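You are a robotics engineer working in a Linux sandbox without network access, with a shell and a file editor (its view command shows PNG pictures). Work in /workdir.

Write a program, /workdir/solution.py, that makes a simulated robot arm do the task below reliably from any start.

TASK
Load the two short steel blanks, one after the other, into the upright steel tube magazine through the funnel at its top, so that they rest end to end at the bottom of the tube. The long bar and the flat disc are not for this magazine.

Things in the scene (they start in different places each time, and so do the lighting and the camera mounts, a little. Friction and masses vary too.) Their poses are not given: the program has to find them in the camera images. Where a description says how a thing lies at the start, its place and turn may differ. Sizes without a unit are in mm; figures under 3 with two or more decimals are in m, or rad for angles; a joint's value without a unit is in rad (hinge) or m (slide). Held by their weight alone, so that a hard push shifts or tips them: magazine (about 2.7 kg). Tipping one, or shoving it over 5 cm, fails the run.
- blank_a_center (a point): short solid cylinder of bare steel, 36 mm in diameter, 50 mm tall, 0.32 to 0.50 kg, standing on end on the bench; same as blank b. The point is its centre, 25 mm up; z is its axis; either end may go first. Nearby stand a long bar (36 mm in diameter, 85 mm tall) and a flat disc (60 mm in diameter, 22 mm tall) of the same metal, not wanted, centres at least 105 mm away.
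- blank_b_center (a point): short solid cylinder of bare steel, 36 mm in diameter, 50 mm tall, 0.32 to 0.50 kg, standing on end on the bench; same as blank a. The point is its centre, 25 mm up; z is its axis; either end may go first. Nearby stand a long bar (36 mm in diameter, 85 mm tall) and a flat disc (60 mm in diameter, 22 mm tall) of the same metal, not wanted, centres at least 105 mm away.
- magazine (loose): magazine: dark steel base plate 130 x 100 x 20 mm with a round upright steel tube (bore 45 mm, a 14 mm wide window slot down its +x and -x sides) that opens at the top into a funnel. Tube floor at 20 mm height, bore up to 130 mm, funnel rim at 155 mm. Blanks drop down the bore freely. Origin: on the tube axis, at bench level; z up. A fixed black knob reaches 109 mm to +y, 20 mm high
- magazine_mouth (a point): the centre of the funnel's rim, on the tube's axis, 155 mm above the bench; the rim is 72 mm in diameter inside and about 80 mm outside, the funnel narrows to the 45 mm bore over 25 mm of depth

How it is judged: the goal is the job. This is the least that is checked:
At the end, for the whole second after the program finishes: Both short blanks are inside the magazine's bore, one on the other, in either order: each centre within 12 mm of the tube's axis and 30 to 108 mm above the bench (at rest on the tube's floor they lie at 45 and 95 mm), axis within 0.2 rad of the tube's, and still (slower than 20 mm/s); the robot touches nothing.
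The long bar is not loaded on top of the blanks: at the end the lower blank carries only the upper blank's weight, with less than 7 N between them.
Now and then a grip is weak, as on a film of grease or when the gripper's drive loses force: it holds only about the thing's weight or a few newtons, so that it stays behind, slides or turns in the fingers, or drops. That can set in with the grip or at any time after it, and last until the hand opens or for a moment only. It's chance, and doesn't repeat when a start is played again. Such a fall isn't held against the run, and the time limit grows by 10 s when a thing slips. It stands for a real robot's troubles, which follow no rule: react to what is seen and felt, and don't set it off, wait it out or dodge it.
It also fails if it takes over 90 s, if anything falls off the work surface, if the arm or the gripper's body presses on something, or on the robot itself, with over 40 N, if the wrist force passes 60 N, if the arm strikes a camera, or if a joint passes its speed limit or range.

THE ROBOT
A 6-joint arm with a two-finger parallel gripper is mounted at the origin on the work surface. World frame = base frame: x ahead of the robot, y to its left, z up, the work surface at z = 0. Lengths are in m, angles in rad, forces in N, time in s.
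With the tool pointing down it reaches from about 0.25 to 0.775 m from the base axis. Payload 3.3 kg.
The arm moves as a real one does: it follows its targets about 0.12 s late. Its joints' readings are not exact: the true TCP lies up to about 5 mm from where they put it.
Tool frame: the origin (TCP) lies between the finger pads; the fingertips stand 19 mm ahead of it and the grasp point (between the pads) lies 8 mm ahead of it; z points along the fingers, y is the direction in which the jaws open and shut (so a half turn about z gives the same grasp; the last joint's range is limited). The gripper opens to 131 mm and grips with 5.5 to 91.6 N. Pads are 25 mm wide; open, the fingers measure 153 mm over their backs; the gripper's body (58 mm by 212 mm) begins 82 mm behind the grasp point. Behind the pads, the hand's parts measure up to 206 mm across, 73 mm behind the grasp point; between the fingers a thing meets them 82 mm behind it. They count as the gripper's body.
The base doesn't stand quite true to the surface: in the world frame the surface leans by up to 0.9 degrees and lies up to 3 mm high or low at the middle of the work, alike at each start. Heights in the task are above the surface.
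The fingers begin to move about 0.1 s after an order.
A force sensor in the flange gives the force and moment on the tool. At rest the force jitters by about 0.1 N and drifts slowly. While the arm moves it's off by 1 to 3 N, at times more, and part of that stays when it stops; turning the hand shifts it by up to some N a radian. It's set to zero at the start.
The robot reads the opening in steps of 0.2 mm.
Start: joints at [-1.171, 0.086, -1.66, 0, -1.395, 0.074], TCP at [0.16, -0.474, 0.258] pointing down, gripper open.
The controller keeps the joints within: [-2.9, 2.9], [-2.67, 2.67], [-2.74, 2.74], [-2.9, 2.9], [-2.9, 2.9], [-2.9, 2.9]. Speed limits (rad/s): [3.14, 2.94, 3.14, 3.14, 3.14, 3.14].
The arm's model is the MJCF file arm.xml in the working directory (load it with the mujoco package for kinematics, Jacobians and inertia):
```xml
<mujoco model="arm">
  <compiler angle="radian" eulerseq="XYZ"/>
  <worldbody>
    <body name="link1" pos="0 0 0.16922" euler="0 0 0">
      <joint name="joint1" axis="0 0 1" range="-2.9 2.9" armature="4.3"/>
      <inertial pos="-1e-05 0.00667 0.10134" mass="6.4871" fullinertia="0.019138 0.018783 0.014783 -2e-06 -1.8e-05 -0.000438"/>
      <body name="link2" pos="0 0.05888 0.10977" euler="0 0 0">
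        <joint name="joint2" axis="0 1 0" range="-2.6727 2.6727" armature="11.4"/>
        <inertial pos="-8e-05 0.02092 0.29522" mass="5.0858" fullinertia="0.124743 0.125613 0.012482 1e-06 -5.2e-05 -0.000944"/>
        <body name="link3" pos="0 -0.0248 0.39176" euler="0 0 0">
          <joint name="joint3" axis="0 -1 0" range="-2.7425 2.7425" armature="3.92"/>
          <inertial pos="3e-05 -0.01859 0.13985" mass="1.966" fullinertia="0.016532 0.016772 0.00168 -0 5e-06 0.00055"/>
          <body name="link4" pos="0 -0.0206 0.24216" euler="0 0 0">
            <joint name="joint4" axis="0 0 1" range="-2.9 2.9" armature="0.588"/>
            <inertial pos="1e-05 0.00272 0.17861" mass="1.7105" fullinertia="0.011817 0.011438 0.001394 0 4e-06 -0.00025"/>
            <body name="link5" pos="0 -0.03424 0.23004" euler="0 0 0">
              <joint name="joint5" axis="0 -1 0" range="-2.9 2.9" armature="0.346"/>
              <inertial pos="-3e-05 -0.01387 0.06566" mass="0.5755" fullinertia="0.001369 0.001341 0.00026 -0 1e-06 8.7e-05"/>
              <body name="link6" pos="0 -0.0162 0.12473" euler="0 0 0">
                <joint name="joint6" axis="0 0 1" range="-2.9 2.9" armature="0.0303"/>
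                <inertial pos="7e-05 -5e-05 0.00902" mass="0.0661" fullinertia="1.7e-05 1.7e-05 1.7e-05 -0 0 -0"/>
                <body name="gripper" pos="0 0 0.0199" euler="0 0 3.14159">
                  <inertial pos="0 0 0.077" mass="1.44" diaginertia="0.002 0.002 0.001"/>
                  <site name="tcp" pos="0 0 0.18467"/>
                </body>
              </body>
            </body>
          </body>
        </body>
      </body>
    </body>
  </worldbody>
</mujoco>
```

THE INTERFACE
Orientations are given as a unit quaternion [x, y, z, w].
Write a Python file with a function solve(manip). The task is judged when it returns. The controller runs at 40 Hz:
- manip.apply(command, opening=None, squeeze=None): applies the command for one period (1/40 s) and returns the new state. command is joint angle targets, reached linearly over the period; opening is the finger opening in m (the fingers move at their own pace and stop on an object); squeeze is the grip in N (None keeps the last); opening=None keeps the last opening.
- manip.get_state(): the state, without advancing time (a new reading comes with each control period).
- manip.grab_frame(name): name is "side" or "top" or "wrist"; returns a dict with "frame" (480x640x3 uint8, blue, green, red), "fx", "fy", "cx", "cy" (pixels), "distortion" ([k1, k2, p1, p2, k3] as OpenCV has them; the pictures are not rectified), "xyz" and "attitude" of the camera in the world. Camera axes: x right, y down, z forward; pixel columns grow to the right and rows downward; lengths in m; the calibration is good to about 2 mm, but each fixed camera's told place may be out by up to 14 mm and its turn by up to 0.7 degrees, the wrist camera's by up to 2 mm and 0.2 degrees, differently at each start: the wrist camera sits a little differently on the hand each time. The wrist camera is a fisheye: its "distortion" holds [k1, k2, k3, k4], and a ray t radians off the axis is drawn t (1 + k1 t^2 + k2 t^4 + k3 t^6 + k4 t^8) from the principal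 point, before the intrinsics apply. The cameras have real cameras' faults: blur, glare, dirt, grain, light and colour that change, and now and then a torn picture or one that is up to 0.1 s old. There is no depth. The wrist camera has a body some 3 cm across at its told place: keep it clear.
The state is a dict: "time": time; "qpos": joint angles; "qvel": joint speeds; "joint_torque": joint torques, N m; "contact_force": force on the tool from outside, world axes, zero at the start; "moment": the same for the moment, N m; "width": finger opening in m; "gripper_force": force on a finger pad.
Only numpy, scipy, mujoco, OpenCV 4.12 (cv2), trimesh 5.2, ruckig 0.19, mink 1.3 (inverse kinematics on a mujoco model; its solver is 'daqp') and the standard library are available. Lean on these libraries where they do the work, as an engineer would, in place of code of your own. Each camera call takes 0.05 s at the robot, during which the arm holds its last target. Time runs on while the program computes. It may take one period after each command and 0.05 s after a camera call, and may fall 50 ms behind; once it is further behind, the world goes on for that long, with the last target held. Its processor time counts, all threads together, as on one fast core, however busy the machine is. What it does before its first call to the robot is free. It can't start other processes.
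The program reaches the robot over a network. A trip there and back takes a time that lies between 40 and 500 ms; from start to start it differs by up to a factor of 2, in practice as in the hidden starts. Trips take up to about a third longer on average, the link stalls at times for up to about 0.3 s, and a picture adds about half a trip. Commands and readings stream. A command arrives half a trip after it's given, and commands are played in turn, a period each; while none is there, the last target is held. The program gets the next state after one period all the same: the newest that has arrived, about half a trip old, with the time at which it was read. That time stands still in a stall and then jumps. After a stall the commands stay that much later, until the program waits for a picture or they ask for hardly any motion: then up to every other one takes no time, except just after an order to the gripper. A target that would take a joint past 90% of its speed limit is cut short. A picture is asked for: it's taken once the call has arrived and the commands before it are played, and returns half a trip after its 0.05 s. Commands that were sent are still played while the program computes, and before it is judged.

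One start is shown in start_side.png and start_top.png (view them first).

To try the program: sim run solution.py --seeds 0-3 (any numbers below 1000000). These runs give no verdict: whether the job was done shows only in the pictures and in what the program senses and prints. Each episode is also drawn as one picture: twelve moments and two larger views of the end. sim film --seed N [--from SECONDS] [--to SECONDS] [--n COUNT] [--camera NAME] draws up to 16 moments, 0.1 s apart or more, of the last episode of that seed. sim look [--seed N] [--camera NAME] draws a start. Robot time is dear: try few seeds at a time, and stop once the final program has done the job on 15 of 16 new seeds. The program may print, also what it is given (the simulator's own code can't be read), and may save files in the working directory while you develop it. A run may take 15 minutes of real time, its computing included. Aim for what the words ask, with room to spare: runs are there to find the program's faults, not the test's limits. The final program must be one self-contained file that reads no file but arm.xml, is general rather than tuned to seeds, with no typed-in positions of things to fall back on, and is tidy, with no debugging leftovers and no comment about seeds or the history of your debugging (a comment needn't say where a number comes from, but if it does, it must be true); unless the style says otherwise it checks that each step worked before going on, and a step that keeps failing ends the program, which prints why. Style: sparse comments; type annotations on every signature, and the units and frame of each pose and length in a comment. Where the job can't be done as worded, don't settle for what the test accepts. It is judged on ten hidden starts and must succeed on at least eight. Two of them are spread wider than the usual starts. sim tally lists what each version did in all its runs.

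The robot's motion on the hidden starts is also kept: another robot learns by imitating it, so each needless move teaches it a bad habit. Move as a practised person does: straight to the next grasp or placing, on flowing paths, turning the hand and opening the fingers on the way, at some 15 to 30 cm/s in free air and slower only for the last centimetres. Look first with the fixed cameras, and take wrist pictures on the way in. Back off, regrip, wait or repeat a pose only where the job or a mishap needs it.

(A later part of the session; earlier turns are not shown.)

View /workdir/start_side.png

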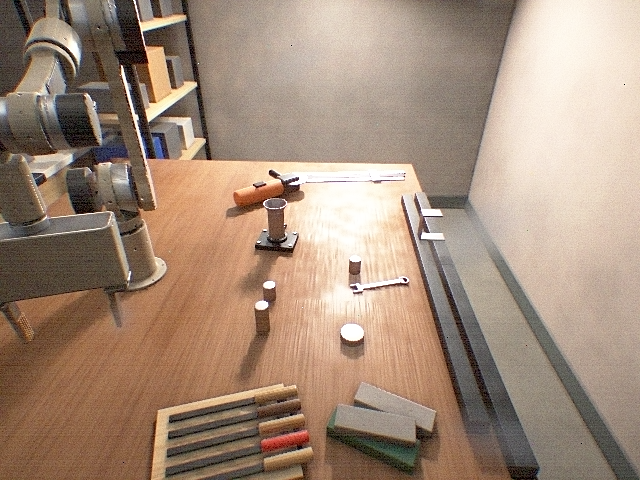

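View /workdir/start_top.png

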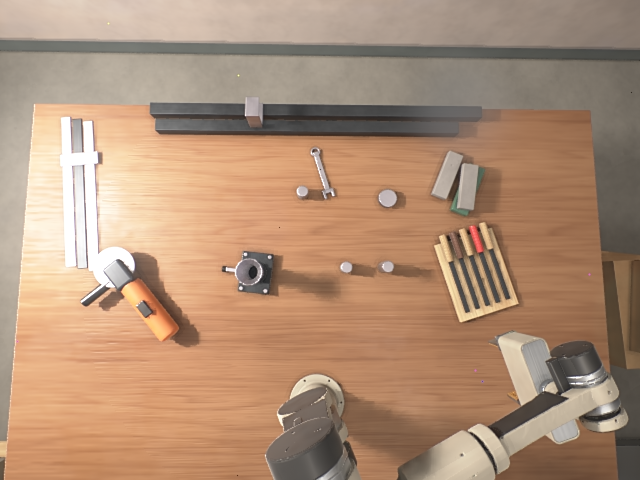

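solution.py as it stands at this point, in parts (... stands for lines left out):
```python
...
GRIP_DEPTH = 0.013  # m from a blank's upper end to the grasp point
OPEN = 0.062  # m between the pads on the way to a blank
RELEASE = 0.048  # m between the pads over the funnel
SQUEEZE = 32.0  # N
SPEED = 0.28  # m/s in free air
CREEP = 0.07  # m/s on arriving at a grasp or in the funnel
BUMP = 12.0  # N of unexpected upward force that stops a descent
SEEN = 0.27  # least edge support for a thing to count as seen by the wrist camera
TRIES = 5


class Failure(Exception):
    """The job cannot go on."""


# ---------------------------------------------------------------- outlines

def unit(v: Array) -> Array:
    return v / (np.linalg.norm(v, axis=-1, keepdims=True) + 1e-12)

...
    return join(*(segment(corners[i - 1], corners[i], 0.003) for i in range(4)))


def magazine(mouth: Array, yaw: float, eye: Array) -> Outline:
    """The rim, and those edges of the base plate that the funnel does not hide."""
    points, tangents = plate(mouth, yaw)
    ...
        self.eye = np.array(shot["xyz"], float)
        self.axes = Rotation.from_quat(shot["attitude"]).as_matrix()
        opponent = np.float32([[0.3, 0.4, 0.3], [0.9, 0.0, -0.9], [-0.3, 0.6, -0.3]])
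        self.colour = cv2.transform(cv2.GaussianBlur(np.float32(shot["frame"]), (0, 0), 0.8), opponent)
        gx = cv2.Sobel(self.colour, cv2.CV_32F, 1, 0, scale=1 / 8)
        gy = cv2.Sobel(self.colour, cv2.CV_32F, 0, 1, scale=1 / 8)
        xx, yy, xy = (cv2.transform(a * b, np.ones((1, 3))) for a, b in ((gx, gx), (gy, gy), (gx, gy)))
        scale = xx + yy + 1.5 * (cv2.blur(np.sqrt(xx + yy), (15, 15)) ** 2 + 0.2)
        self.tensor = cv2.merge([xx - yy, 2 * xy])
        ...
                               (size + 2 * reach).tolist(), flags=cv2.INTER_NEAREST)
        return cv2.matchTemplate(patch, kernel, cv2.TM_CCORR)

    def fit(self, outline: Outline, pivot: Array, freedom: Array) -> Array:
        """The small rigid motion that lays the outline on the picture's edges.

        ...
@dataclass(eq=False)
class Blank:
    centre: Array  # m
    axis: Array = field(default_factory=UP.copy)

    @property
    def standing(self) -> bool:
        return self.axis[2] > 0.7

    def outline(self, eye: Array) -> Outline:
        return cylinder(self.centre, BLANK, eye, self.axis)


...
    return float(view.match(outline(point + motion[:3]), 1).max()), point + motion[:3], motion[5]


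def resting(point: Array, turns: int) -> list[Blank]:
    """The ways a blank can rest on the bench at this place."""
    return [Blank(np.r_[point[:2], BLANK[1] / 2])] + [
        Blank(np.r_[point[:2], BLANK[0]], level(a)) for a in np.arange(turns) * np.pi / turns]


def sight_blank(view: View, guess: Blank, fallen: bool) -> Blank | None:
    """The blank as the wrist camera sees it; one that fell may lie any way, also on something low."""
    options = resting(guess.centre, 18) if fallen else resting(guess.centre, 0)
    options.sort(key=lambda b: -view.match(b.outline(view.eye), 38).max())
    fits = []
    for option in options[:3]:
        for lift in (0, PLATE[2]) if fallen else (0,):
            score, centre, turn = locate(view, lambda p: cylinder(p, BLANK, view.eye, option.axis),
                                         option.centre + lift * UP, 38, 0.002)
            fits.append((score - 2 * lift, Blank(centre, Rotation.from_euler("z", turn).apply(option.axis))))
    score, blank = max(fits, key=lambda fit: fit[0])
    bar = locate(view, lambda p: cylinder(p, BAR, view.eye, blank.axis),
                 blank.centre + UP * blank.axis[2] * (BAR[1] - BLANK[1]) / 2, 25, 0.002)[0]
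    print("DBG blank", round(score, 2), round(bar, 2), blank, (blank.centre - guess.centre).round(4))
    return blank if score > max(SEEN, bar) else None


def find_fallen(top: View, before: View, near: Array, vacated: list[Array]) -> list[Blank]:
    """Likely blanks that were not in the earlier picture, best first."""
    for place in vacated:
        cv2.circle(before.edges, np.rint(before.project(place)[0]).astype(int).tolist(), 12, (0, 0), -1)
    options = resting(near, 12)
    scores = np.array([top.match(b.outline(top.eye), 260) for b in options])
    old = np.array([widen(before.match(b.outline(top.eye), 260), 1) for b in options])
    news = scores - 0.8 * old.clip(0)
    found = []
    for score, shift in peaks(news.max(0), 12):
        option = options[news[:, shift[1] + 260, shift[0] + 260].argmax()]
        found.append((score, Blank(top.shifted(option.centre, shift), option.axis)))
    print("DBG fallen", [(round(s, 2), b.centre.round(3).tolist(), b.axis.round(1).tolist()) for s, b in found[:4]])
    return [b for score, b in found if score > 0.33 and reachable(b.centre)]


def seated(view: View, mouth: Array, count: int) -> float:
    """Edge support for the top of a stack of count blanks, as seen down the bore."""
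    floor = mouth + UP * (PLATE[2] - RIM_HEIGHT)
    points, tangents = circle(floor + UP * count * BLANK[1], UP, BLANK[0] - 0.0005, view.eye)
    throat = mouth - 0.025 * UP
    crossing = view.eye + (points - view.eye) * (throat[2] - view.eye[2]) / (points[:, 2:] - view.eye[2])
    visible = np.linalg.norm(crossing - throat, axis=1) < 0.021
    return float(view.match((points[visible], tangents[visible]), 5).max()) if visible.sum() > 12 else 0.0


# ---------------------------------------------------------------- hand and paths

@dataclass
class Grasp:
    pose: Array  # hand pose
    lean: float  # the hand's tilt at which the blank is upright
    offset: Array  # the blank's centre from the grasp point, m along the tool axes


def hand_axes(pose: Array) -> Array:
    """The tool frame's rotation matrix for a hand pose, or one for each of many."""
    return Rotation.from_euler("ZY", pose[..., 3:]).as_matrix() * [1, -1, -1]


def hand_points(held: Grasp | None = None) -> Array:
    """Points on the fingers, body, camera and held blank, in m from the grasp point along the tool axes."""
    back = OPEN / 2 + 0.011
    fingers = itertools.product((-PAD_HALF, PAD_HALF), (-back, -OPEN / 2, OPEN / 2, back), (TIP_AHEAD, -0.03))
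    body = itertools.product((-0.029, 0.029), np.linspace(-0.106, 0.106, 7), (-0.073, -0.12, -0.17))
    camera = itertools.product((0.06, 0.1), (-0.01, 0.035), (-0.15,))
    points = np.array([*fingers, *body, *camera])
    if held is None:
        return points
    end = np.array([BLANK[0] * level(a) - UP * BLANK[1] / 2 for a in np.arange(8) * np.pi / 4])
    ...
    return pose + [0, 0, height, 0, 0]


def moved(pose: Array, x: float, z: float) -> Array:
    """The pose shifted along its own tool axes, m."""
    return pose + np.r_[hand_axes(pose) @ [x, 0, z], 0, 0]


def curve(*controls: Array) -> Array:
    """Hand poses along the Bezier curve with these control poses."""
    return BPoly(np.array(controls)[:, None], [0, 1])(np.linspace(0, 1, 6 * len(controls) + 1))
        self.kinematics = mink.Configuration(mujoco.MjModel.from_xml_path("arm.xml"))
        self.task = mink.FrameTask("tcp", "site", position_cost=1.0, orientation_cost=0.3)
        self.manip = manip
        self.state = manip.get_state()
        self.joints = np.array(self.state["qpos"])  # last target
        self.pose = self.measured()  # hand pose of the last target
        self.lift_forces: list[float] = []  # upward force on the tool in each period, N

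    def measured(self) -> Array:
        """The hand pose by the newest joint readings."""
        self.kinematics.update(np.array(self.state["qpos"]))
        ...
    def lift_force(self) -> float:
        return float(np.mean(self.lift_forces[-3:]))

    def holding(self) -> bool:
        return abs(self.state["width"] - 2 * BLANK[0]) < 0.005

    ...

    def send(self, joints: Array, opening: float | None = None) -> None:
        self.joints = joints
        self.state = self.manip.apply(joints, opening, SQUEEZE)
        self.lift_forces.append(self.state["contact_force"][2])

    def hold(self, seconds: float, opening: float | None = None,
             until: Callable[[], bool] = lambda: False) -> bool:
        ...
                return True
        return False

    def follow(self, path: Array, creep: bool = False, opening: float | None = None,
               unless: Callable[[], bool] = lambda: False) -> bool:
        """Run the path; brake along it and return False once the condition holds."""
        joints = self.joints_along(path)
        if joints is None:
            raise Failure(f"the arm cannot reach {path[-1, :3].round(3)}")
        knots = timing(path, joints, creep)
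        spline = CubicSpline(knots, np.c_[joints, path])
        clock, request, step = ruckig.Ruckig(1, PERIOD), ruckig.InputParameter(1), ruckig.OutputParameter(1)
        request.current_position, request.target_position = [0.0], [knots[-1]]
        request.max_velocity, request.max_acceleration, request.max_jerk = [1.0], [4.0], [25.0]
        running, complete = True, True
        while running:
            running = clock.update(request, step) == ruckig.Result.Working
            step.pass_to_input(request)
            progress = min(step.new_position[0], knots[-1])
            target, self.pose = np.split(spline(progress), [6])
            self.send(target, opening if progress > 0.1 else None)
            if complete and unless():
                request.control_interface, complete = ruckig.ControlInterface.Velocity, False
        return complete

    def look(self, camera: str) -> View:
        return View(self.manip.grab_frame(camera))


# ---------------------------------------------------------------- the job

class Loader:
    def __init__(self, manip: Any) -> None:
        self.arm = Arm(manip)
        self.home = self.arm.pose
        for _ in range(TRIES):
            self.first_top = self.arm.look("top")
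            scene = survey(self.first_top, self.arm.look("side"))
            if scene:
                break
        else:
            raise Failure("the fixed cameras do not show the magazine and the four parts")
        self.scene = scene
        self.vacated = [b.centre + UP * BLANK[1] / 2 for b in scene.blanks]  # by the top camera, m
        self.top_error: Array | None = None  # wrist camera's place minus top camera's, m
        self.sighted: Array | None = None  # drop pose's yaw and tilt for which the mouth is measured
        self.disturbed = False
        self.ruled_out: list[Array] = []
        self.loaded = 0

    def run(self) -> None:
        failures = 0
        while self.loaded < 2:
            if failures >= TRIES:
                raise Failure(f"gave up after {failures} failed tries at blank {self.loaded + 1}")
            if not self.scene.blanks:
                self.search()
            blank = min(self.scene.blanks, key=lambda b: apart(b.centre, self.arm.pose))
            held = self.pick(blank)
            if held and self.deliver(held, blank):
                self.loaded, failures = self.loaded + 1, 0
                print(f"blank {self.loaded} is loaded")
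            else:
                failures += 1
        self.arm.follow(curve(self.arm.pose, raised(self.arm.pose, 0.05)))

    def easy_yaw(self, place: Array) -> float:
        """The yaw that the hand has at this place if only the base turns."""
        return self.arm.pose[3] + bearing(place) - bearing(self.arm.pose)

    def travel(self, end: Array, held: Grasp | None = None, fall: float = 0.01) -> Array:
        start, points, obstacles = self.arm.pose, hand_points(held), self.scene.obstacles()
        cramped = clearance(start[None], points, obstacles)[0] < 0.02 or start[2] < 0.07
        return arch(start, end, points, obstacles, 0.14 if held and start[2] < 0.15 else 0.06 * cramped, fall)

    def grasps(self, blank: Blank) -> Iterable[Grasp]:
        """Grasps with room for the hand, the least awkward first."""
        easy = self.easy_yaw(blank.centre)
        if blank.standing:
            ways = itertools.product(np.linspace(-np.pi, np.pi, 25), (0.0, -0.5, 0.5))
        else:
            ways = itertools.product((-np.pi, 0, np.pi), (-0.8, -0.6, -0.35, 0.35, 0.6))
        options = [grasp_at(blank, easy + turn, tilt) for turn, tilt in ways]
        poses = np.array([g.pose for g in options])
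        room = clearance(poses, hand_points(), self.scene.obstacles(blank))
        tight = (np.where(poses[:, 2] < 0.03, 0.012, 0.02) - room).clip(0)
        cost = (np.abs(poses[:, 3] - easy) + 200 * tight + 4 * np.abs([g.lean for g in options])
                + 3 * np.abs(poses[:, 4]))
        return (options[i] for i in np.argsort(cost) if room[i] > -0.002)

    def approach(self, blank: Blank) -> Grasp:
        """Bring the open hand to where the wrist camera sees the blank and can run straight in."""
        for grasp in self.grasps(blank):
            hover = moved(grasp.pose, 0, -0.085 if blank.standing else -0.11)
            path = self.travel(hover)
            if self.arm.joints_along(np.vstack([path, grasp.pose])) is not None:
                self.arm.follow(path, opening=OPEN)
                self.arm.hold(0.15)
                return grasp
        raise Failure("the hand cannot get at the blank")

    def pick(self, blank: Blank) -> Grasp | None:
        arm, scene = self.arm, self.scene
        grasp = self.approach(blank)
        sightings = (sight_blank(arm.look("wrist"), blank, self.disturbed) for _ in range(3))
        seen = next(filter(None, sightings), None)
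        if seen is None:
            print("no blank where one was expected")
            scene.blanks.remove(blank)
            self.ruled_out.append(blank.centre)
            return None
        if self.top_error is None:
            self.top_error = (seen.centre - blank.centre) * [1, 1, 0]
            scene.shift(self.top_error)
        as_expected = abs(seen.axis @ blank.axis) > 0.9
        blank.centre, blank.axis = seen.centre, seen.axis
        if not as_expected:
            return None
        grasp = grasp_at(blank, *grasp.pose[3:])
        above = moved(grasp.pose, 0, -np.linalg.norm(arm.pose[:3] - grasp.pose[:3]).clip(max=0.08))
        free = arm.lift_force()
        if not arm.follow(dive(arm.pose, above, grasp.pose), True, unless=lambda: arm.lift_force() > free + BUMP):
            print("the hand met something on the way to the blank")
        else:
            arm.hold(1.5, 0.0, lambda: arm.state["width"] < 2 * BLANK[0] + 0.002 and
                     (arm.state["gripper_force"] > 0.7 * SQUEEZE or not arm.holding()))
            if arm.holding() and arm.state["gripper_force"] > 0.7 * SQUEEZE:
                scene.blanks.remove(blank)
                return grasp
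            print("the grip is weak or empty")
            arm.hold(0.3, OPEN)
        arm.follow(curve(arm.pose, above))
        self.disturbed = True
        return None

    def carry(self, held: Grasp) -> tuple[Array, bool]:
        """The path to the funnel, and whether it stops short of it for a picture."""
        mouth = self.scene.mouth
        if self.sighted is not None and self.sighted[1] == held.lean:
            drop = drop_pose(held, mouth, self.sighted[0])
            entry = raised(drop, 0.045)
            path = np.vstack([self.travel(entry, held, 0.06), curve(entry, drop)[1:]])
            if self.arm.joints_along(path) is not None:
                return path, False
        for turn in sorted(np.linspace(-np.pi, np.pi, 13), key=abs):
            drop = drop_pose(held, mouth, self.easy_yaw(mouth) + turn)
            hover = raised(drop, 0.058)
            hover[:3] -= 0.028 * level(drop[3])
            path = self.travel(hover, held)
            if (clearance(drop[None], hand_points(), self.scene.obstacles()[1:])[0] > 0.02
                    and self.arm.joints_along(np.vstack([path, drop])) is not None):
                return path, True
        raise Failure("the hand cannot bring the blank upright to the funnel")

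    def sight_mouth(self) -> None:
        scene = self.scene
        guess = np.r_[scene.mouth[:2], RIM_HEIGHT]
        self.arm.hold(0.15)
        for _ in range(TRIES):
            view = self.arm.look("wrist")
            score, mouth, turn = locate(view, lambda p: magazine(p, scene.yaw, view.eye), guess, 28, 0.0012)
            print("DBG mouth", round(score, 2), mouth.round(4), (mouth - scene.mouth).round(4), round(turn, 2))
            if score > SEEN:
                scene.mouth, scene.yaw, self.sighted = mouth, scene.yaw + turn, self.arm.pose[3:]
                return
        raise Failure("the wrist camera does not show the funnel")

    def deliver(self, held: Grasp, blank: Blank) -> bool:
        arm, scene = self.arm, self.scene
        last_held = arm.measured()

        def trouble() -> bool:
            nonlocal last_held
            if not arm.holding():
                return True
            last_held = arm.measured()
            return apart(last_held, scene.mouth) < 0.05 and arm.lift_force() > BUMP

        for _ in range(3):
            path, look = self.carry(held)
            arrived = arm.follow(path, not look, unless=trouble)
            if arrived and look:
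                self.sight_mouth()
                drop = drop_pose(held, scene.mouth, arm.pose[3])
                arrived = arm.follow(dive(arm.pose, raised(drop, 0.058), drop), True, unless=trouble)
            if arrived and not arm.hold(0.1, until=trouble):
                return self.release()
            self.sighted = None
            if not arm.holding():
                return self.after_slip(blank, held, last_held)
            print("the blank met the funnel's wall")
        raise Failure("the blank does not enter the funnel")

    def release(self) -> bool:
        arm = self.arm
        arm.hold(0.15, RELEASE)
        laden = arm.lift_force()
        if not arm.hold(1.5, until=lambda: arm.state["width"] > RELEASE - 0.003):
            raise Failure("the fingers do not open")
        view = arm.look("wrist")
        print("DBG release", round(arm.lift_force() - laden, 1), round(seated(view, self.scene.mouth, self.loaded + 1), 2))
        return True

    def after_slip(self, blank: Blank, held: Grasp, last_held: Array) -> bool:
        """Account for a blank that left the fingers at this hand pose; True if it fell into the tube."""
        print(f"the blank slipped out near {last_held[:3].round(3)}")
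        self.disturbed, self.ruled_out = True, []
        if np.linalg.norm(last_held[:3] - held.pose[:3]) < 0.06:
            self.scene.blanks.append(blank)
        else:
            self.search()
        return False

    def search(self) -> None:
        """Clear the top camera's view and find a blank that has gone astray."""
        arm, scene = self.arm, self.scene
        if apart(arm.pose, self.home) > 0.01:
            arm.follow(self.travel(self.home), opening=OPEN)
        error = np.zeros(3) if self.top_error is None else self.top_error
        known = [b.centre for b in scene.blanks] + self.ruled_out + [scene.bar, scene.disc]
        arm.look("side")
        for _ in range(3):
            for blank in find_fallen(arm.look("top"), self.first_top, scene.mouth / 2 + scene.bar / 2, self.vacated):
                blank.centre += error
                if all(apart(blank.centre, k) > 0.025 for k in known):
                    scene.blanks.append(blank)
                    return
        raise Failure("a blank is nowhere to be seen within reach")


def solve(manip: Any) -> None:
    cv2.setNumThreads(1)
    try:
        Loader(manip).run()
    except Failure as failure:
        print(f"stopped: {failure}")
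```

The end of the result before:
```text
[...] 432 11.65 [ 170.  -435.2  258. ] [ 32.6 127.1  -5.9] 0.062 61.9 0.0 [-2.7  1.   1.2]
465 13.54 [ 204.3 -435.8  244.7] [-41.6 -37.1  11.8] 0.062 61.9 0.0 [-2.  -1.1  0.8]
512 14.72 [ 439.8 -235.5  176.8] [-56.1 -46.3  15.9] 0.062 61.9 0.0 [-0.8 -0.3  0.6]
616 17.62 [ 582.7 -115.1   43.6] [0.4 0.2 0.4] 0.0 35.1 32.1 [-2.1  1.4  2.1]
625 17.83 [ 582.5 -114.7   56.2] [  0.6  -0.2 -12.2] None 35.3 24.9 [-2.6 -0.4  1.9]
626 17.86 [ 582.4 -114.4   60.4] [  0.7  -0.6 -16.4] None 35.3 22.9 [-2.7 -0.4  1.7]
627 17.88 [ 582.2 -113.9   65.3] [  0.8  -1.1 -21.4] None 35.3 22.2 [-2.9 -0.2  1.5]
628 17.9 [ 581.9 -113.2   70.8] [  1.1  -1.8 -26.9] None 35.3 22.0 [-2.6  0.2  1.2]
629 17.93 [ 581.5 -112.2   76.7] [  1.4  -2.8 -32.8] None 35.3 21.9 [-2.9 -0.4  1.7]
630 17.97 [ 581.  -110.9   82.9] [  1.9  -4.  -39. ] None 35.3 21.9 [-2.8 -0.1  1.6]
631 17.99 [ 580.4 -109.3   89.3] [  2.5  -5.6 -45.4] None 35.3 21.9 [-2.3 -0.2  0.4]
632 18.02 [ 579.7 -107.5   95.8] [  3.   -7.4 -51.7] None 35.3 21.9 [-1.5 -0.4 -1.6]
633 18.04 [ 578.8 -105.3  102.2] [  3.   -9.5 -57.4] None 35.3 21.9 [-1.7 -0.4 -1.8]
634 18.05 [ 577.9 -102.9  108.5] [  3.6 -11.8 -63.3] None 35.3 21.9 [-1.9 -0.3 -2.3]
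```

```bash
cd /workdir; python - <<'E'
import re
s=open('solution.py').read()
def rep(a,b,n=1):
    global s
    assert s.count(a)>=1,a
    s=s.replace(a,b)
def between(a,b,new):
    global s
    i=s.index(a); j=s.index(b,i); s=s[:i]+new+s[j:]
rep("SQUEEZE = 32.0","SQUEEZE = 45.0")
rep("BUMP = 12.0  # N of unexpected upward force that stops a descent","BUMP = 15.0  # N of sudden force that stops a move")
rep("TRIES = 5","TRIES = 6")
rep('''    """The job cannot go on."""
''','''    """The job cannot go on."""


class Setback(Exception):
    """A step did not work and is worth another try."""
''')
between("def magazine(","# ------",'''def miss(points: Array, eye: Array, centre: Array) -> Array:
    """How far from the centre (m) the lines of sight to the points cross its level."""
    return np.linalg.norm(eye + (points - eye) * (centre[2] - eye[2]) / (points[:, 2:] - eye[2]) - centre, axis=1)


def magazine(mouth: Array, yaw: float, eye: Array, held: Array) -> Outline:
    """The rim and the base plate, less what the funnel and a blank centred at held hide."""
    points, tangents = plate(mouth, yaw)
    keep = miss(points, eye, mouth) > RIM_RADIUS + 0.003
    points, tangents = join(rim(mouth, eye), (points[keep], tangents[keep]))
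    keep = np.min([miss(points, eye, held + h * UP) for h in (-0.025, -0.01, 0.005, 0.025)], 0) > BLANK[0] + 0.003
    return points[keep], tangents[keep]


''')
rep('''        self.colour = cv2.transform(cv2.GaussianBlur(np.float32(shot["frame"]), (0, 0), 0.8), opponent)
        gx = cv2.Sobel(self.colour, cv2.CV_32F, 1, 0, scale=1 / 8)
        gy = cv2.Sobel(self.colour, cv2.CV_32F, 0, 1, scale=1 / 8)
''','''        self.image = cv2.GaussianBlur(np.float32(shot["frame"]), (0, 0), 0.8)
        colour = cv2.transform(self.image, opponent)
        gx = cv2.Sobel(colour, cv2.CV_32F, 1, 0, scale=1 / 8)
        gy = cv2.Sobel(colour, cv2.CV_32F, 0, 1, scale=1 / 8)
''')
rep('''    def fit(self''','''    def greyness(self, point: Array) -> float:
        """From 0 where the point is as warm in colour as its surroundings, or black, to 1 for bare steel."""
        pixel = self.project(point)[0].tolist()
        width = int(self.matrix[0, 0] * BLANK[0] / np.linalg.norm(point - self.eye))
        spot, around = (np.median(cv2.getRectSubPix(self.image[..., c].copy(), (n, n), pixel) for c in (0, 2)) for n in (width, 8 * width))
        return 0.0

    def fit(self''')
between("    def greyness(","    def fit(self",'''    def greyness(self, point: Array) -> float:
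        """From 0 for a point that is black or as reddish as the bench around it, to 1 for bare steel."""
        pixel = self.project(point)[0].tolist()
        width = 1 + int(self.matrix[0, 0] * BLANK[0] / np.linalg.norm(point - self.eye))
        (blue, _, red), (bench_blue, _, bench_red) = (
            np.median(cv2.getRectSubPix(self.image, (n, n), pixel), (0, 1)) for n in (width, 9 * width))
        ratio, bench = blue / (red + 4), bench_blue / (bench_red + 4)
        return float(np.clip((ratio - bench) / max(0.9 - bench, 0.1), 0, 1))

''')
rep('''    def outline(self, eye: Array) -> Outline:
        return cylinder(self.centre''','''    @property
    def crown(self) -> Array:
        """The middle of the upper surface, m."""
        return self.centre + UP * (BLANK[1] / 2 if self.standing else BLANK[0])

    def outline(self, eye: Array) -> Outline:
        return cylinder(self.centre''')
rep('''    axis: Array = field(default_factory=UP.copy)
''','''    axis: Array = field(default_factory=UP.copy)
    fallen: bool = False
''')
between("def resting(","# ------",'''def resting(point: Array, turns: int) -> list[Blank]:
    """The ways a fallen blank can rest on the bench at this place."""
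    return [Blank(np.r_[point[:2], BLANK[1] / 2], UP, True)] + [
        Blank(np.r_[point[:2], BLANK[0]], level(a), True) for a in np.arange(turns) * np.pi / turns]


def sight_blank(view: View, guess: Blank) -> Blank | None:
    """The blank as the wrist camera sees it; a fallen one may lie any way, also on something low."""
    options = [guess]
    if guess.fallen:
        standing, *lying = resting(guess.centre, 18)
        lying.sort(key=lambda b: -view.match(b.outline(view.eye), 45).max())
        options = [Blank(b.centre + UP * h, b.axis) for b in (standing, *lying[:3]) for h in (0, PLATE[2])]
    fits = []
    for option in options:
        score, centre, turn = locate(view, lambda p: cylinder(p, BLANK, view.eye, option.axis),
                                     option.centre, 45 if guess.fallen else 38, 0.002)
        blank = Blank(centre, Rotation.from_euler("z", turn).apply(option.axis), guess.fallen)
        doubt = 0.2 * (1 - view.greyness(blank.crown)) + 0.04 * (option.centre[2] > 0.03) if guess.fallen else 0
        fits.append((score - doubt, score, blank))
    trust, score, blank = max(fits, key=lambda fit: fit[0])
    as_bar = locate(view, lambda p: cylinder(p, BAR, view.eye, blank.axis),
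                    blank.centre + UP * blank.axis[2] * (BAR[1] - BLANK[1]) / 2, 25, 0.002)[0]
    print("DBG blank", round(trust, 2), round(score, 2), round(as_bar, 2), blank.centre.round(4), blank.axis.round(2), (blank.centre - guess.centre).round(4))
    return blank if trust > SEEN and score > as_bar else None


def find_fallen(top: View, before: View, vacated: list[Array]) -> list[Blank]:
    """Likely blanks that were not in the earlier picture, or were at a vacated place; best first."""
    for place in vacated:
        cv2.circle(before.edges, np.rint(before.project(place)[0]).astype(int).tolist(), 12, (0, 0), -1)
    reach = 260
    options = resting(top.shifted(top.eye + top.axes[:, 2], np.zeros(2), 0.0), 12)
    news = np.array([top.match(b.outline(top.eye), reach)
                     - 0.8 * widen(before.match(b.outline(top.eye), reach), 1).clip(0) for b in options])
    found = []
    for score, shift in peaks(news.max(0), 25):
        option = options[news[:, shift[1] + reach, shift[0] + reach].argmax()]
        blank = Blank(top.shifted(option.centre, shift), option.axis, True)
        if reachable(blank.centre):
            found.append((score + 0.2 * top.greyness(blank.crown), blank))
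    found.sort(key=lambda f: -f[0])
    print("DBG fallen", [(round(s, 2), b.centre.round(3).tolist(), b.axis.round(1).tolist()) for s, b in found[:4]])
    return [blank for score, blank in found if score > 0.36]


def went_down(view: View, mouth: Array, count: int) -> bool:
    """Whether the picture shows the funnel's throat bare, or the top of count blanks below it."""
    throat, radius = mouth - 0.025 * UP, 0.0225
    points, tangents = circle(mouth + UP * (PLATE[2] + count * BLANK[1] - RIM_HEIGHT), UP, BLANK[0], view.eye)
    keep = miss(points, view.eye, throat) < radius - 0.002
    outlines = [circle(throat, UP, radius, view.eye)] + [(points[keep], tangents[keep])] * int(keep.sum() > 12)
    print("DBG down", [round(float(view.match(o, 5).max()), 2) for o in outlines])
    return any(view.match(outline, 5).max() > SEEN for outline in outlines)


''')
between("    body = itertools","    if held is None",'''    body = itertools.product((-0.029, 0.029), np.linspace(-0.106, 0.106, 7), (-0.073, -0.11, -0.15))
    wrist = itertools.product((-0.045, 0.045), (-0.03, 0.03), (-0.19, -0.24, -0.29))
    camera = itertools.product((0.06, 0.1), (-0.01, 0.035), (-0.15, -0.19))
    points = np.array([*fingers, *body, *wrist, *camera])
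''')
rep("Points on the fingers, body, camera and held blank, in m from the grasp point along the tool axes.","Points on the hand and on a held blank, in m from the grasp point along the tool axes.")
rep('''    offset: Array  # the blank's centre from the grasp point, m along the tool axes
''','''    offset: Array  # the blank's centre from the grasp point, m along the tool axes

    @property
    def hover(self) -> Array:
        """The hand pose from which the wrist camera sees the blank and the hand can run straight in."""
        back = 0.085 / np.cos(self.pose[4])
        return self.pose - np.r_[back * hand_axes(self.pose)[:, 2], 0, 0]

    def centre(self, pose: Array) -> Array:
        """The held blank's centre (m) at a hand pose."""
        return pose[:3] + hand_axes(pose) @ self.offset
''')
between("def moved(","def curve(","")
rep('''        self.lift_forces: list[float] = []  # upward force on the tool in each period, N
''','''        self.states = [self.state]
''')
between("    def measured(","    def holding(",'''    def measured(self, age: int = 0) -> Array:
        """The hand pose by the joint readings of so many periods ago."""
        self.kinematics.update(np.array(self.states[-1 - age]["qpos"]))
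        tcp = self.kinematics.get_transform_frame_to_world("tcp", "site").as_matrix()
        return np.r_[tcp[:3, 3] + GRASP_AHEAD * tcp[:3, 2], bearing(tcp[:, 0]), -np.arcsin(tcp[2, 0])]

    def force(self) -> Array:
        return np.mean([s["contact_force"] for s in self.states[-3:]], 0)

    def bumped(self) -> bool:
        """Whether the force, other than downwards, has risen sharply within the last second."""
        change = self.force() - np.median([s["contact_force"] for s in self.states[-40:]], 0)
        return bool(np.hypot(np.linalg.norm(change[:2]), max(change[2], 0)) > BUMP)

''')
rep('''        self.state = manip.get_state()
        self.joints = np.array(self.state["qpos"])  # last target
        self.pose = self.measured()  # hand pose of the last target
        self.states = [self.state]
''','''        self.states = [manip.get_state()]
        self.joints = np.array(self.state["qpos"])  # last target
        self.pose = self.measured()  # hand pose of the last target

    @property
    def state(self) -> dict[str, Any]:
        return self.states[-1]
''')
rep('''        self.state = self.manip.apply(joints, opening, SQUEEZE)
        self.lift_forces.append(self.state["contact_force"][2])
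''','''        self.states.append(self.manip.apply(joints, opening, SQUEEZE))
''')
between("    def follow(","    def look(",'''    def follow(self, path: Array, creep: bool = False, opening: float | None = None,
               unless: Callable[[], bool] = lambda: False, guarded: bool = True) -> bool:
        """Run the path; brake along it and return False once the condition holds.

        After a bump the hand backs off the way it came.
        """
        joints = self.joints_along(path)
        if joints is None:
            raise Setback(f"the arm cannot reach {path[-1, :3].round(3)}")
        knots = timing(path, joints, creep)
        spline = CubicSpline(knots, np.c_[joints, path])
        clock, request, step = ruckig.Ruckig(1, PERIOD), ruckig.InputParameter(1), ruckig.OutputParameter(1)
        request.current_position, request.target_position = [0.0], [knots[-1]]
        request.max_velocity, request.max_acceleration, request.max_jerk = [1.0], [4.0], [25.0]
        running, stopped, bumped = True, False, False
        while running:
            running = clock.update(request, step) == ruckig.Result.Working
            step.pass_to_input(request)
            progress = np.clip(step.new_position[0], 0, knots[-1])
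            target, self.pose = np.split(spline(progress), [6])
            self.send(target, opening if progress > 0.1 else None)
            if stopped or bumped:
                continue
            if guarded and progress > 0.25 and self.bumped():
                request.target_position, request.max_acceleration = [max(progress - 0.7, 0.0)], [8.0]
                request.max_jerk, running, bumped = [80.0], True, True
            elif unless():
                request.control_interface, stopped = ruckig.ControlInterface.Velocity, True
        if bumped:
            raise Setback("the hand bumped into something")
        return not stopped

    def close(self) -> None:
        """Shut the fingers until they grip something or meet."""
        self.hold(1.5, 0.0, lambda: self.state["width"] < 0.02 or self.state["gripper_force"] > 0.7 * SQUEEZE)

    def open(self, opening: float) -> None:
        if not self.hold(1.5, opening, lambda: self.state["width"] > opening - 0.003):
            raise Failure("the fingers do not open")

''')
rep(''',
               unless: Callable[[], bool] = lambda: False, guarded: bool = True)''',''',
               unless: Callable[[], bool] = lambda: False)''')
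rep("if guarded and progress","if progress")
between("class Loader:","def solve(",'''class Loader:
    def __init__(self, manip: Any) -> None:
        self.arm = Arm(manip)
        self.home = self.arm.pose
        for _ in range(TRIES):
            self.first_top = self.arm.look("top")
            scene = survey(self.first_top, self.arm.look("side"))
            if scene:
                break
        else:
            raise Failure("the fixed cameras do not show the magazine and the four parts")
        self.scene = scene
        self.vacated = [b.crown for b in scene.blanks]  # as the top camera has them, m
        self.top_error = np.zeros(3)  # wrist camera's places minus top camera's, m
        self.proven: Array | None = None  # hand pose at which the funnel was last measured
        self.held: Grasp | None = None
        self.ruled_out: list[Array] = []  # places where the wrist camera found no blank, m
        self.fell_at_funnel: Grasp | None = None
        self.loaded = 0

    def run(self) -> None:
        setbacks = 0
        while self.loaded < 2:
            try:
                self.load_one()
                self.loaded, setbacks = self.loaded + 1, 0
                print(f"blank {self.loaded} is loaded")
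            except Setback as setback:
                print(setback)
                self.proven, setbacks = None, setbacks + 1
                if setbacks == TRIES:
                    raise Failure(f"blank {self.loaded + 1} failed {TRIES} times") from setback
        self.arm.follow(curve(self.arm.pose, raised(self.arm.pose, 0.05)))

    def load_one(self) -> None:
        scene = self.scene
        if self.held is None:
            missing = self.loaded + len(scene.blanks) < 2
            if missing and not self.search():
                if self.fell_at_funnel is None:
                    raise Failure("a blank is nowhere to be seen within reach")
                self.enter_funnel(self.fell_at_funnel, lambda: False)
                self.fell_at_funnel = None
                self.feel_funnel()
                return
            self.pick(min(scene.blanks, key=lambda b: (not b.fallen, apart(b.centre, self.arm.pose))))
        self.deliver(self.held)

    def easy_yaw(self, place: Array) -> float:
        """The yaw that the hand has at this place if only the base turns."""
        return self.arm.pose[3] + bearing(place) - bearing(self.arm.pose)

    def travel(self, end: Array, fall: float = 0.01) -> Array:
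        start, points, obstacles = self.arm.pose, hand_points(self.held), self.scene.obstacles()
        cramped = clearance(start[None], points, obstacles)[0] < 0.02 or start[2] < 0.1
        return arch(start, end, points, obstacles, 0.14 if self.held and start[2] < 0.1 else 0.06 * cramped, fall)

    def grasps(self, blank: Blank) -> Iterable[Grasp]:
        """Grasps with room for the hand all the way in, the least awkward first."""
        easy = self.easy_yaw(blank.centre)
        if blank.standing:
            ways = itertools.product(np.linspace(-np.pi, np.pi, 25), (0.0, -0.5, 0.5) if blank.fallen else (0.0,))
        else:
            ways = itertools.product((-np.pi, 0, np.pi), (-0.8, -0.6, -0.35, 0.35, 0.6))
        points, obstacles = hand_points(), self.scene.obstacles(blank)
        wanted = 0.02 if blank.standing else 0.012
        options = []
        for turn, tilt in ways:
            grasp = grasp_at(blank, easy + turn, tilt)
            room = clearance(np.linspace(grasp.hover, grasp.pose, 4), points, obstacles).min()
            if room > 0:
                cost = abs(grasp.pose[3] - easy) + 200 * max(wanted - room, 0) + 4 * abs(grasp.lean) + 3 * abs(tilt)
                options.append((cost, grasp))
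        return (grasp for _, grasp in sorted(options, key=lambda option: option[0]))

    def approach(self, blank: Blank) -> Grasp | None:
        for grasp in self.grasps(blank):
            path = self.travel(grasp.hover)
            if self.arm.joints_along(np.vstack([path, grasp.pose])) is not None:
                self.arm.follow(path, opening=OPEN)
                self.arm.hold(0.15)
                return grasp
        return None

    def give_up_on(self, blank: Blank, why: str) -> Setback:
        self.scene.blanks.remove(blank)
        self.ruled_out.append(blank.centre)
        return Setback(f"{why} near {blank.centre.round(3)}")

    def aim(self, blank: Blank) -> Grasp:
        """Bring the open hand over the blank and measure it with the wrist camera."""
        for _ in range(3):
            planned = self.approach(blank)
            if planned is None:
                raise self.give_up_on(blank, "no room for the hand")
            seen = next(filter(None, (sight_blank(self.arm.look("wrist"), blank) for _ in range(3))), None)
            if seen is None:
                raise self.give_up_on(blank, "no blank")
            if not self.top_error.any() and not blank.fallen:
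                self.top_error = (seen.centre - blank.centre) * [1, 1, 0]
                self.scene.shift(self.top_error)
            as_expected = abs(seen.axis @ blank.axis) > 0.9
            blank.centre, blank.axis = seen.centre, seen.axis
            grasp = grasp_at(blank, *planned.pose[3:])
            way_in = dive(self.arm.pose, grasp.hover, grasp.pose)
            if as_expected and clearance(way_in, hand_points(), self.scene.obstacles(blank)).min() > 0:
                return grasp
        raise self.give_up_on(blank, "no steady view of a blank")

    def pick(self, blank: Blank) -> None:
        arm = self.arm
        grasp = self.aim(blank)
        arm.follow(dive(arm.pose, grasp.hover, grasp.pose), creep=True)
        arm.close()
        if arm.holding() and arm.state["gripper_force"] > 0.7 * SQUEEZE:
            self.scene.blanks.remove(blank)
            self.held = grasp
            return
        felt, blank.fallen = arm.holding(), True
        arm.open(OPEN)
        arm.follow(curve(arm.pose, grasp.hover))
        raise Setback("the grip is weak") if felt else self.give_up_on(blank, "nothing of a blank's width")

    def enter_funnel(self, held: Grasp, unless: Callable[[], bool]) -> bool:
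        """Move to the drop pose, with a picture on the way in unless the last one still holds."""
        arm, scene = self.arm, self.scene
        if self.proven is not None and abs(self.proven[4] - held.lean) < 0.01:
            drop = drop_pose(held, scene.mouth, self.proven[3])
            entry = raised(drop, 0.045)
            path = np.vstack([self.travel(entry, 0.06), curve(entry, drop)[1:]])
            if arm.joints_along(path) is not None:
                return arm.follow(path, creep=True, unless=unless)
        for turn in sorted(np.linspace(-np.pi, np.pi, 13), key=abs):
            drop = drop_pose(held, scene.mouth, self.easy_yaw(scene.mouth) + turn)
            hover = raised(drop, 0.058) - np.r_[0.007 * level(drop[3]), 0, 0]
            path = self.travel(hover)
            if arm.joints_along(np.vstack([path, drop])) is not None:
                break
        else:
            raise Failure("the hand cannot bring the blank upright to the funnel")
        if not arm.follow(path, unless=unless) or arm.hold(0.15, until=unless):
            return False
        self.sight_mouth(held)
        drop = drop_pose(held, scene.mouth, drop[3])
        return arm.follow(dive(arm.pose, raised(drop, 0.058), drop), creep=True, unless=unless)

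    def sight_mouth(self, held: Grasp) -> None:
        scene, centre = self.scene, held.centre(self.arm.pose)
        guess = np.r_[scene.mouth[:2], RIM_HEIGHT]
        for _ in range(TRIES):
            view = self.arm.look("wrist")
            score, mouth, turn = locate(view, lambda p: magazine(p, scene.yaw, view.eye, centre), guess, 28, 0.0012)
            print("DBG mouth", round(score, 2), mouth.round(4), (mouth - scene.mouth).round(4), round(turn, 2))
            if score > SEEN:
                scene.mouth, scene.yaw, self.proven = mouth, scene.yaw + turn, self.arm.pose
                return
        raise Failure("the wrist camera does not show the funnel")

    def deliver(self, held: Grasp) -> None:
        arm, scene = self.arm, self.scene
        fell_from: list[Array] = []

        def slipped() -> bool:
            if not fell_from and not arm.holding():
                fell_from.append(held.centre(arm.measured(3)))
            return bool(fell_from)

        if self.enter_funnel(held, slipped) and not arm.hold(0.1, until=slipped):
            arm.hold(0.15, RELEASE)
            laden = arm.force()[2]
            arm.open(RELEASE)
            self.held = None
            seen = went_down(arm.look("wrist"), scene.mouth, self.loaded + 1)
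            print("DBG release", round(arm.force()[2] - laden, 1))
            if not seen:
                self.feel_funnel()
            return
        self.held, self.ruled_out, place = None, [], fell_from[0]
        distance = apart(place, scene.mouth)
        if distance < 0.013:
            print("the blank slipped out into the funnel")
            arm.open(RELEASE)
            self.enter_funnel(held, lambda: False) if arm.pose[2] > scene.mouth[2] + 0.04 else None
            self.feel_funnel()
            return
        if distance < 0.08:
            self.fell_at_funnel = held
            place = scene.mouth + unit((place - scene.mouth) * [1, 1, 0]) * max(distance, 0.06)
        scene.blanks.append(resting(place, 0)[0])
        raise Setback(f"the blank slipped out near {fell_from[0].round(3)}")

    def feel_funnel(self) -> None:
        """Close the fingers over the rim: a lodged blank stops them, and the pinch may free it."""
        for _ in range(3):
            self.arm.close()
            if self.arm.state["width"] < 0.02:
                return
            self.arm.open(RELEASE)
        raise Failure("a blank is lodged in the funnel")

    def search(self) -> bool:
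        """Clear the top camera's view and look for a blank that has gone astray."""
        arm, scene = self.arm, self.scene
        if apart(arm.pose, self.home) > 0.01:
            arm.follow(self.travel(self.home), opening=OPEN)
        known = [scene.bar, scene.disc, scene.mouth, *(b.centre for b in scene.blanks)]
        for _ in range(2):
            for blank in find_fallen(arm.look("top"), self.first_top, self.vacated):
                blank.centre += self.top_error
                if all(apart(blank.centre, k) > 0.03 for k in known) and all(
                        apart(blank.centre, k) > 0.008 for k in self.ruled_out):
                    scene.blanks.append(blank)
                    return True
        return False


''')
rep("    except Failure as failure:","    except (Failure, Setback) as failure:")
open('solution.py','w').write(s)
E
cat > dev/lay.py <<'E'

_deliver=Loader.deliver
_S={}
_GD=GRIP_DEPTH
GRIP_DEPTH=0.024
def _lay(self,held):
    global GRIP_DEPTH
    if _S: return _deliver(self,held)
    _S['x']=1; arm=self.arm; GRIP_DEPTH=_GD
    rng=np.random.default_rng(int(abs(self.first_top.eye[0])*1e6))
    while True:
        p=np.array([rng.uniform(.36,.66),rng.uniform(-.25,.25),.075,0,-1.4]); p[3]=self.easy_yaw(p)+rng.uniform(-3,3)
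        ob=self.scene.obstacles()
        if (np.linalg.norm(ob[:,:2]-p[:2],axis=1)-ob[:,2]).min()<0.04 or clearance(p[None],hand_points(held),ob)[0]<0.03: continue
        w=p[:3]-.34*hand_axes(p)[:,2]
        if abs(w[1])>.33 or w[0]>.7 or w[0]<.22 or apart(w,self.scene.mouth)<.2: continue
        path=self.travel(p)
        if arm.joints_along(path) is not None: break
    arm.follow(path); arm.hold(0.3); arm.hold(0.5,0.06); print('LAID',p.round(3)); self.held=None
    arm.follow(curve(arm.pose,raised(arm.pose,.12)))
    if rng.random()<.5: self.scene.blanks.append(resting(p,0)[0])
    raise Setback('laid')
Loader.deliver=_lay
E
cat solution.py dev/rec.py dev/lay.py > dev/try.py; sim run dev/try.py --seeds 18-21 | cut -c1-250
```

```text
seed 18: ran (63.42 s, 2.4 s of it while the program computed)
  peaks (forces smoothed over 0.04 s; joint_speed as a share of its limit): {'wrist_N': 6.59, 'joint_speed': 0.6}
  printed:
    DBG survey 6.704488 1.6246238
    DBG blank 0.43 0.43 0.18 [ 0.5574 -0.2237  0.0242] [0. 0. 1.] [-0.0073 -0.0069 -0.0008]
    LAID [ 0.638  0.214  0.075  1.183 -1.4  ]
    laid
    DBG fallen [(0.95, [0.436, -0.009, 0.025], [0.0, 0.0, 1.0]), (0.48, [0.635, 0.209, 0.025], [0.0, 0.0, 1.0]), (0.42, [0.616, 0.172, 0.025], [0.0, 0.0, 1.0]), (0.4, [0.166, -0.56, 0.018], [-0.9, 0.5, 0.0])]
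    DBG blank 0.38 0.42 0.42 [0.6334 0.2081 0.017 ] [0.37 0.93 0.  ] [ 0.0052  0.0058 -0.008 ]
    DBG blank 0.42 0.44 0.42 [0.6333 0.208  0.0168] [0.37 0.93 0.  ] [ 0.0052  0.0057 -0.0082]
    DBG blank 0.41 0.42 0.46 [0.6324 0.2056 0.0163] [0.39 0.92 0.  ] [-0.0009 -0.0025 -0.0005]
    DBG blank 0.39 0.41 0.48 [0.6322 0.2052 0.017 ] [0.39 0.92 0.  ] [-0.0011 -0.0029  0.0002]
    DBG blank 0.4 0.42 0.47 [0.6325 0.2059 0.016 ] [0.39 0.92 0.  ] [-0.0008 -0.0021 -0.0008]
    no blank near [0.633 0.208 0.017]
    DBG fallen [(0.95, [0.436, -0.009, 0.025], [0.0, 0.0, 1.0]), (0.49, [0.635, 0.209, 0.025], [0.0, 0.0, 1.0]), (0.43, [0.616, 0.172, 0.025], [0.0, 0.0, 1.0]), (0.41, [0.167, -0.563, 0.018], [-0.9, 0.5, 0.0])]
    DBG blank 0.47 0.47 0.46 [0.6326 0.2075 0.0168] [0.38 0.93 0.  ] [ 0.0238  0.0422 -0.0082]
    DBG blank 0.41 0.43 0.44 [0.6325 0.2062 0.0158] [0.39 0.92 0.  ] [-0.0001 -0.0013 -0.0009]
    DBG blank 0.4 0.42 0.48 [0.6321 0.205  0.0169] [0.39 0.92 0.  ] [-0.0005 -0.0024  0.0002]
    DBG blank 0.41 0.43 0.48 [0.6324 0.2057 0.0161] [0.39 0.92 0.  ] [-0.0002 -0.0018 -0.0006]
    no blank near [0.633 0.207 0.017]
    DBG fallen [(0.95, [0.436, -0.009, 0.025], [0.0, 0.0, 1.0]), (0.48, [0.635, 0.209, 0.025], [0.0, 0.0, 1.0]), (0.42, [0.613, 0.169, 0.025], [0.0, 0.0, 1.0]), (0.4, [0.167, -0.563, 0.018], [-0.9, 0.5, 0.0])]
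    DBG blank 0.49 0.49 0.47 [0.6325 0.2073 0.0169] [0.38 0.93 0.  ] [ 0.027   0.0455 -0.0081]
    DBG blank 0.4 0.41 0.47 [0.6324 0.2058 0.0161] [0.39 0.92 0.  ] [-0.0002 -0.0015 -0.0008]
    DBG blank 0.4 0.42 0.48 [0.6323 0.2055 0.0164] [0.39 0.92 0.  ] [-0.0002 -0.0019 -0.0005]
    DBG blank 0.4 0.42 0.49 [0.6324 0.2056 0.0162] [0.38 0.92 0.  ] [-0.0002 -0.0017 -0.0007]
    no blank near [0.633 0.207 0.017]
    DBG fallen [(0.95, [0.439, -0.009, 0.025], [0.0, 0.0, 1.0]), (0.49, [0.639, 0.22, 0.018], [0.5, 0.9, 0.0]), (0.43, [0.613, 0.169, 0.025], [0.0, 0.0, 1.0]), (0.39, [0.164, -0.566, 0.018], [-0.9, 0.5, 0.0])]
    DBG blank 0.51 0.51 0.47 [0.6324 0.2073 0.0168] [0.37 0.93 0.  ] [ 0.0269  0.0454 -0.0082]
    DBG blank 0.42 0.43 0.49 [0.6324 0.2058 0.0163] [0.39 0.92 0.  ] [-0.0001 -0.0015 -0.0005]
    DBG blank 0.4 0.41 0.48 [0.6323 0.2056 0.0164] [0.39 0.92 0.  ] [-0.0001 -0.0017 -0.0004]
    DBG blank 0.41 0.42 0.49 [0.6324 0.2056 0.0163] [0.38 0.92 0.  ] [-0.     -0.0016 -0.0005]
    no blank near [0.632 0.207 0.017]
    DBG fallen [(0.95, [0.436, -0.009, 0.025], [0.0, 0.0, 1.0]), (0.48, [0.635, 0.209, 0.025], [0.0, 0.0, 1.0]), (0.42, [0.616, 0.172, 0.025], [0.0, 0.0, 1.0]), (0.41, [0.164, -0.566, 0.018], [-0.9, 0.5, 0.0])]
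    DBG blank 0.46 0.47 0.46 [0.6327 0.2073 0.0173] [0.38 0.93 0.  ] [ 0.024   0.0421 -0.0077]
    DBG blank 0.42 0.43 0.43 [0.6324 0.2058 0.0162] [0.39 0.92 0.  ] [-0.0003 -0.0015 -0.0011]
    DBG blank 0.41 0.43 0.47 [0.6324 0.2059 0.016 ] [0.39 0.92 0.  ] [-0.0003 -0.0015 -0.0012]
    DBG blank 0.4 0.42 0.48 [0.6324 0.2058 0.0161] [0.39 0.92 0.  ] [-0.0003 -0.0015 -0.0012]
    no blank near [0.633 0.207 0.017]
    stopped: blank 1 failed 6 times
    saved run 21
seed 19: ran (23.52 s, 0.98 s of it while the program computed)
  peaks (forces smoothed over 0.04 s; joint_speed as a share of its limit): {'wrist_N': 6.39, 'joint_speed': 0.61}
  printed:
    DBG survey 6.6140265 1.367278
    DBG blank 0.48 0.48 0.23 [0.4429 0.0037 0.024 ] [0. 0. 1.] [-0.0127 -0.0135 -0.001 ]
    LAID [ 0.488  0.226  0.075  1.486 -1.4  ]
    laid
    DBG fallen [(0.84, [0.704, -0.122, 0.025], [0.0, 0.0, 1.0]), (0.54, [0.496, 0.236, 0.018], [0.0, 1.0, 0.0]), (0.35, [0.183, -0.632, 0.018], [-0.3, 1.0, 0.0]), (0.33, [0.043, -0.608, 0.025], [0.0, 0.0, 1.0])]
    DBG blank 0.19 0.26 0.33 [0.4842 0.2027 0.0379] [0.13 0.99 0.  ] [ 0.0005 -0.02    0.0199]
    DBG blank 0.36 0.37 0.4 [0.4828 0.2174 0.0184] [0.06 1.   0.  ] [-0.0008 -0.0053  0.0004]
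    DBG blank 0.31 0.31 0.39 [0.4827 0.2179 0.0176] [0.08 1.   0.  ] [-0.001  -0.0048 -0.0004]
    no blank near [0.484 0.223 0.018]
    DBG fallen [(0.84, [0.704, -0.122, 0.025], [0.0, 0.0, 1.0]), (0.54, [0.496, 0.236, 0.018], [0.0, 1.0, 0.0]), (0.33, [0.176, -0.559, 0.018], [-0.9, 0.5, 0.0]), (0.32, [0.182, -0.622, 0.025], [0.0, 0.0, 1.0])]
    DBG fallen [(0.84, [0.704, -0.122, 0.025], [0.0, 0.0, 1.0]), (0.54, [0.496, 0.236, 0.018], [0.0, 1.0, 0.0]), (0.33, [0.461, -0.243, 0.025], [0.0, 0.0, 1.0]), (0.31, [0.173, -0.565, 0.018], [-0.9, 0.5, 0.0])]
    stopped: a blank is nowhere to be seen within reach
    saved run 18
seed 20: ran (57.93 s, 2.04 s of it while the program computed)
  peaks (forces smoothed over 0.04 s; joint_speed as a share of its limit): {'wrist_N': 5.77, 'joint_speed': 0.62}
  printed:
    DBG survey 7.1221457 1.6333199
    DBG blank 0.5 0.5 0.22 [ 0.4077 -0.2978  0.0242] [0. 0. 1.] [-0.0031  0.0157 -0.0008]
    LAID [ 0.386  0.244  0.075  1.673 -1.4  ]
    laid
    DBG blank 0.34 0.34 0.31 [0.3863 0.2467 0.025 ] [0. 0. 1.] [-0.0001  0.0024 -0.    ]
    nothing of a blank's width near [0.386 0.247 0.025]
    DBG fallen [(0.96, [0.548, -0.2, 0.025], [0.0, 0.0, 1.0]), (0.58, [0.389, 0.232, 0.018], [-0.3, 1.0, 0.0]), (0.55, [0.387, 0.186, 0.025], [0.0, 0.0, 1.0]), (0.24, [0.524, -0.015, 0.018], [1.0, 0.0, 0.0])]
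    DBG blank 0.41 0.41 0.44 [0.3882 0.2338 0.0191] [-0.12  0.99  0.  ] [ 0.0045  0.0323 -0.0059]
    DBG blank 0.44 0.44 0.42 [0.3883 0.2339 0.0191] [-0.12  0.99  0.  ] [ 0.0046  0.0324 -0.0059]
    DBG blank 0.32 0.32 0.46 [0.3881 0.2358 0.0165] [-0.1  1.   0. ] [-0.0002  0.0019 -0.0027]
    DBG blank 0.33 0.33 0.46 [0.3882 0.2356 0.0165] [-0.1  1.   0. ] [-0.0002  0.0017 -0.0026]
    DBG blank 0.32 0.32 0.45 [0.3882 0.2345 0.0176] [-0.09  1.    0.  ] [-0.0001  0.0006 -0.0016]
    no blank near [0.388 0.234 0.019]
    DBG fallen [(0.97, [0.548, -0.2, 0.025], [0.0, 0.0, 1.0]), (0.59, [0.389, 0.232, 0.018], [-0.3, 1.0, 0.0]), (0.54, [0.387, 0.186, 0.025], [0.0, 0.0, 1.0]), (0.26, [0.552, 0.392, 0.018], [1.0, 0.0, 0.0])]
    DBG blank 0.41 0.41 0.42 [0.3881 0.2339 0.019 ] [-0.13  0.99  0.  ] [ 0.0044  0.0324 -0.006 ]
    DBG blank 0.43 0.43 0.41 [0.3882 0.2338 0.019 ] [-0.12  0.99  0.  ] [ 0.0045  0.0324 -0.006 ]
    DBG blank 0.36 0.36 0.44 [0.388  0.2363 0.0161] [-0.1  1.   0. ] [-0.0001  0.0025 -0.0029]
    DBG blank 0.32 0.32 0.45 [0.3882 0.2352 0.017 ] [-0.1  1.   0. ] [ 0.0001  0.0014 -0.002 ]
    DBG blank 0.29 0.29 0.45 [0.3882 0.2346 0.0176] [-0.09  1.    0.  ] [ 0.0001  0.0008 -0.0014]
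    no blank near [0.388 0.234 0.019]
    DBG fallen [(0.96, [0.548, -0.2, 0.025], [0.0, 0.0, 1.0]), (0.59, [0.389, 0.232, 0.018], [-0.3, 1.0, 0.0]), (0.55, [0.387, 0.186, 0.025], [0.0, 0.0, 1.0]), (0.27, [0.524, -0.015, 0.018], [1.0, 0.0, 0.0])]
    DBG blank 0.42 0.42 0.44 [0.3881 0.2338 0.0189] [-0.12  0.99  0.  ] [ 0.0044  0.0323 -0.0061]
    DBG blank 0.44 0.44 0.43 [0.3883 0.2339 0.019 ] [-0.12  0.99  0.  ] [ 0.0046  0.0324 -0.006 ]
    DBG blank 0.29 0.29 0.4 [0.3883 0.2347 0.0176] [-0.1   0.99  0.  ] [ 0.      0.0008 -0.0014]
    DBG blank 0.13 0.33 0.35 [0.3898 0.1946 0.0257] [0. 0. 1.] [ 0.0016 -0.0393  0.0067]
    DBG blank 0.33 0.33 0.45 [0.3882 0.2356 0.0165] [-0.1   0.99  0.  ] [-0.0001  0.0017 -0.0025]
    no blank near [0.388 0.234 0.019]
    DBG fallen [(0.98, [0.548, -0.2, 0.025], [0.0, 0.0, 1.0]), (0.54, [0.387, 0.186, 0.025], [0.0, 0.0, 1.0]), (0.52, [0.389, 0.232, 0.018], [-0.3, 1.0, 0.0]), (0.27, [0.474, 0.09, 0.018], [1.0, 0.0, 0.0])]
    DBG blank 0.47 0.47 0.43 [0.3881 0.2342 0.0186] [-0.12  0.99  0.  ] [ 0.0044  0.0327 -0.0064]
    DBG blank 0.29 0.29 0.39 [0.3882 0.2349 0.0172] [-0.1  1.   0. ] [ 0.0001  0.0007 -0.0014]
    DBG blank 0.32 0.32 0.45 [0.3882 0.2357 0.0166] [-0.1   0.99  0.  ] [ 0.0001  0.0015 -0.002 ]
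    DBG blank 0.32 0.32 0.45 [0.3882 0.2349 0.0172] [-0.09  1.    0.  ] [ 0.0001  0.0007 -0.0014]
    no blank near [0.388 0.234 0.019]
    stopped: blank 1 failed 6 times
    saved run 20
seed 21: ran (33.5 s, 0.38 s of it while the program computed)
  peaks (forces smoothed over 0.04 s; joint_speed as a share of its limit): {'wrist_N': 7.3, 'joint_speed': 0.59}
  printed:
    DBG survey 6.8466854 1.6922332
    DBG blank 0.45 0.45 0.22 [ 0.5263 -0.2352  0.0245] [0. 0. 1.] [-0.0126 -0.0105 -0.0005]
    LAID [ 0.361 -0.007  0.075  2.196 -1.4  ]
    laid
    DBG fallen [(0.82, [0.644, -0.281, 0.025], [0.0, 0.0, 1.0]), (0.52, [0.378, 0.002, 0.018], [-0.5, 0.9, 0.0]), (0.36, [0.164, -0.66, 0.018], [0.0, 1.0, 0.0]), (0.35, [0.166, -0.57, 0.018], [-0.9, 0.5, 0.0])]
    DBG blank 0.29 0.4 0.34 [ 0.3625 -0.0152  0.0161] [-0.58  0.81  0.  ] [-0.0026 -0.0068 -0.0019]
    DBG mouth 0.47 [0.5388 0.1516 0.1512] [-0.0006  0.0016 -0.0038] 0.02
    DBG down [0.06]
    DBG release 5.0
    blank 1 is loaded
    DBG blank 0.46 0.46 0.3 [ 0.6273 -0.2914  0.0243] [0. 0. 1.] [-0.0022 -0.0029 -0.0007]
    DBG mouth 0.32 [0.5417 0.1442 0.1551] [ 0.0029 -0.0074  0.0039] 0.02
    DBG down [0.19, 0.46]
    DBG release 4.6
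    blank 2 is loaded
    saved run 19
seed 18 drawn, picture: /workdir/pics/film_38_18.png
seed 19 drawn, picture: /workdir/pics/film_38_19.png
seed 20 drawn, picture: /workdir/pics/film_38_20.png
seed 21 drawn, picture: /workdir/pics/film_38_21.png
4 run
```

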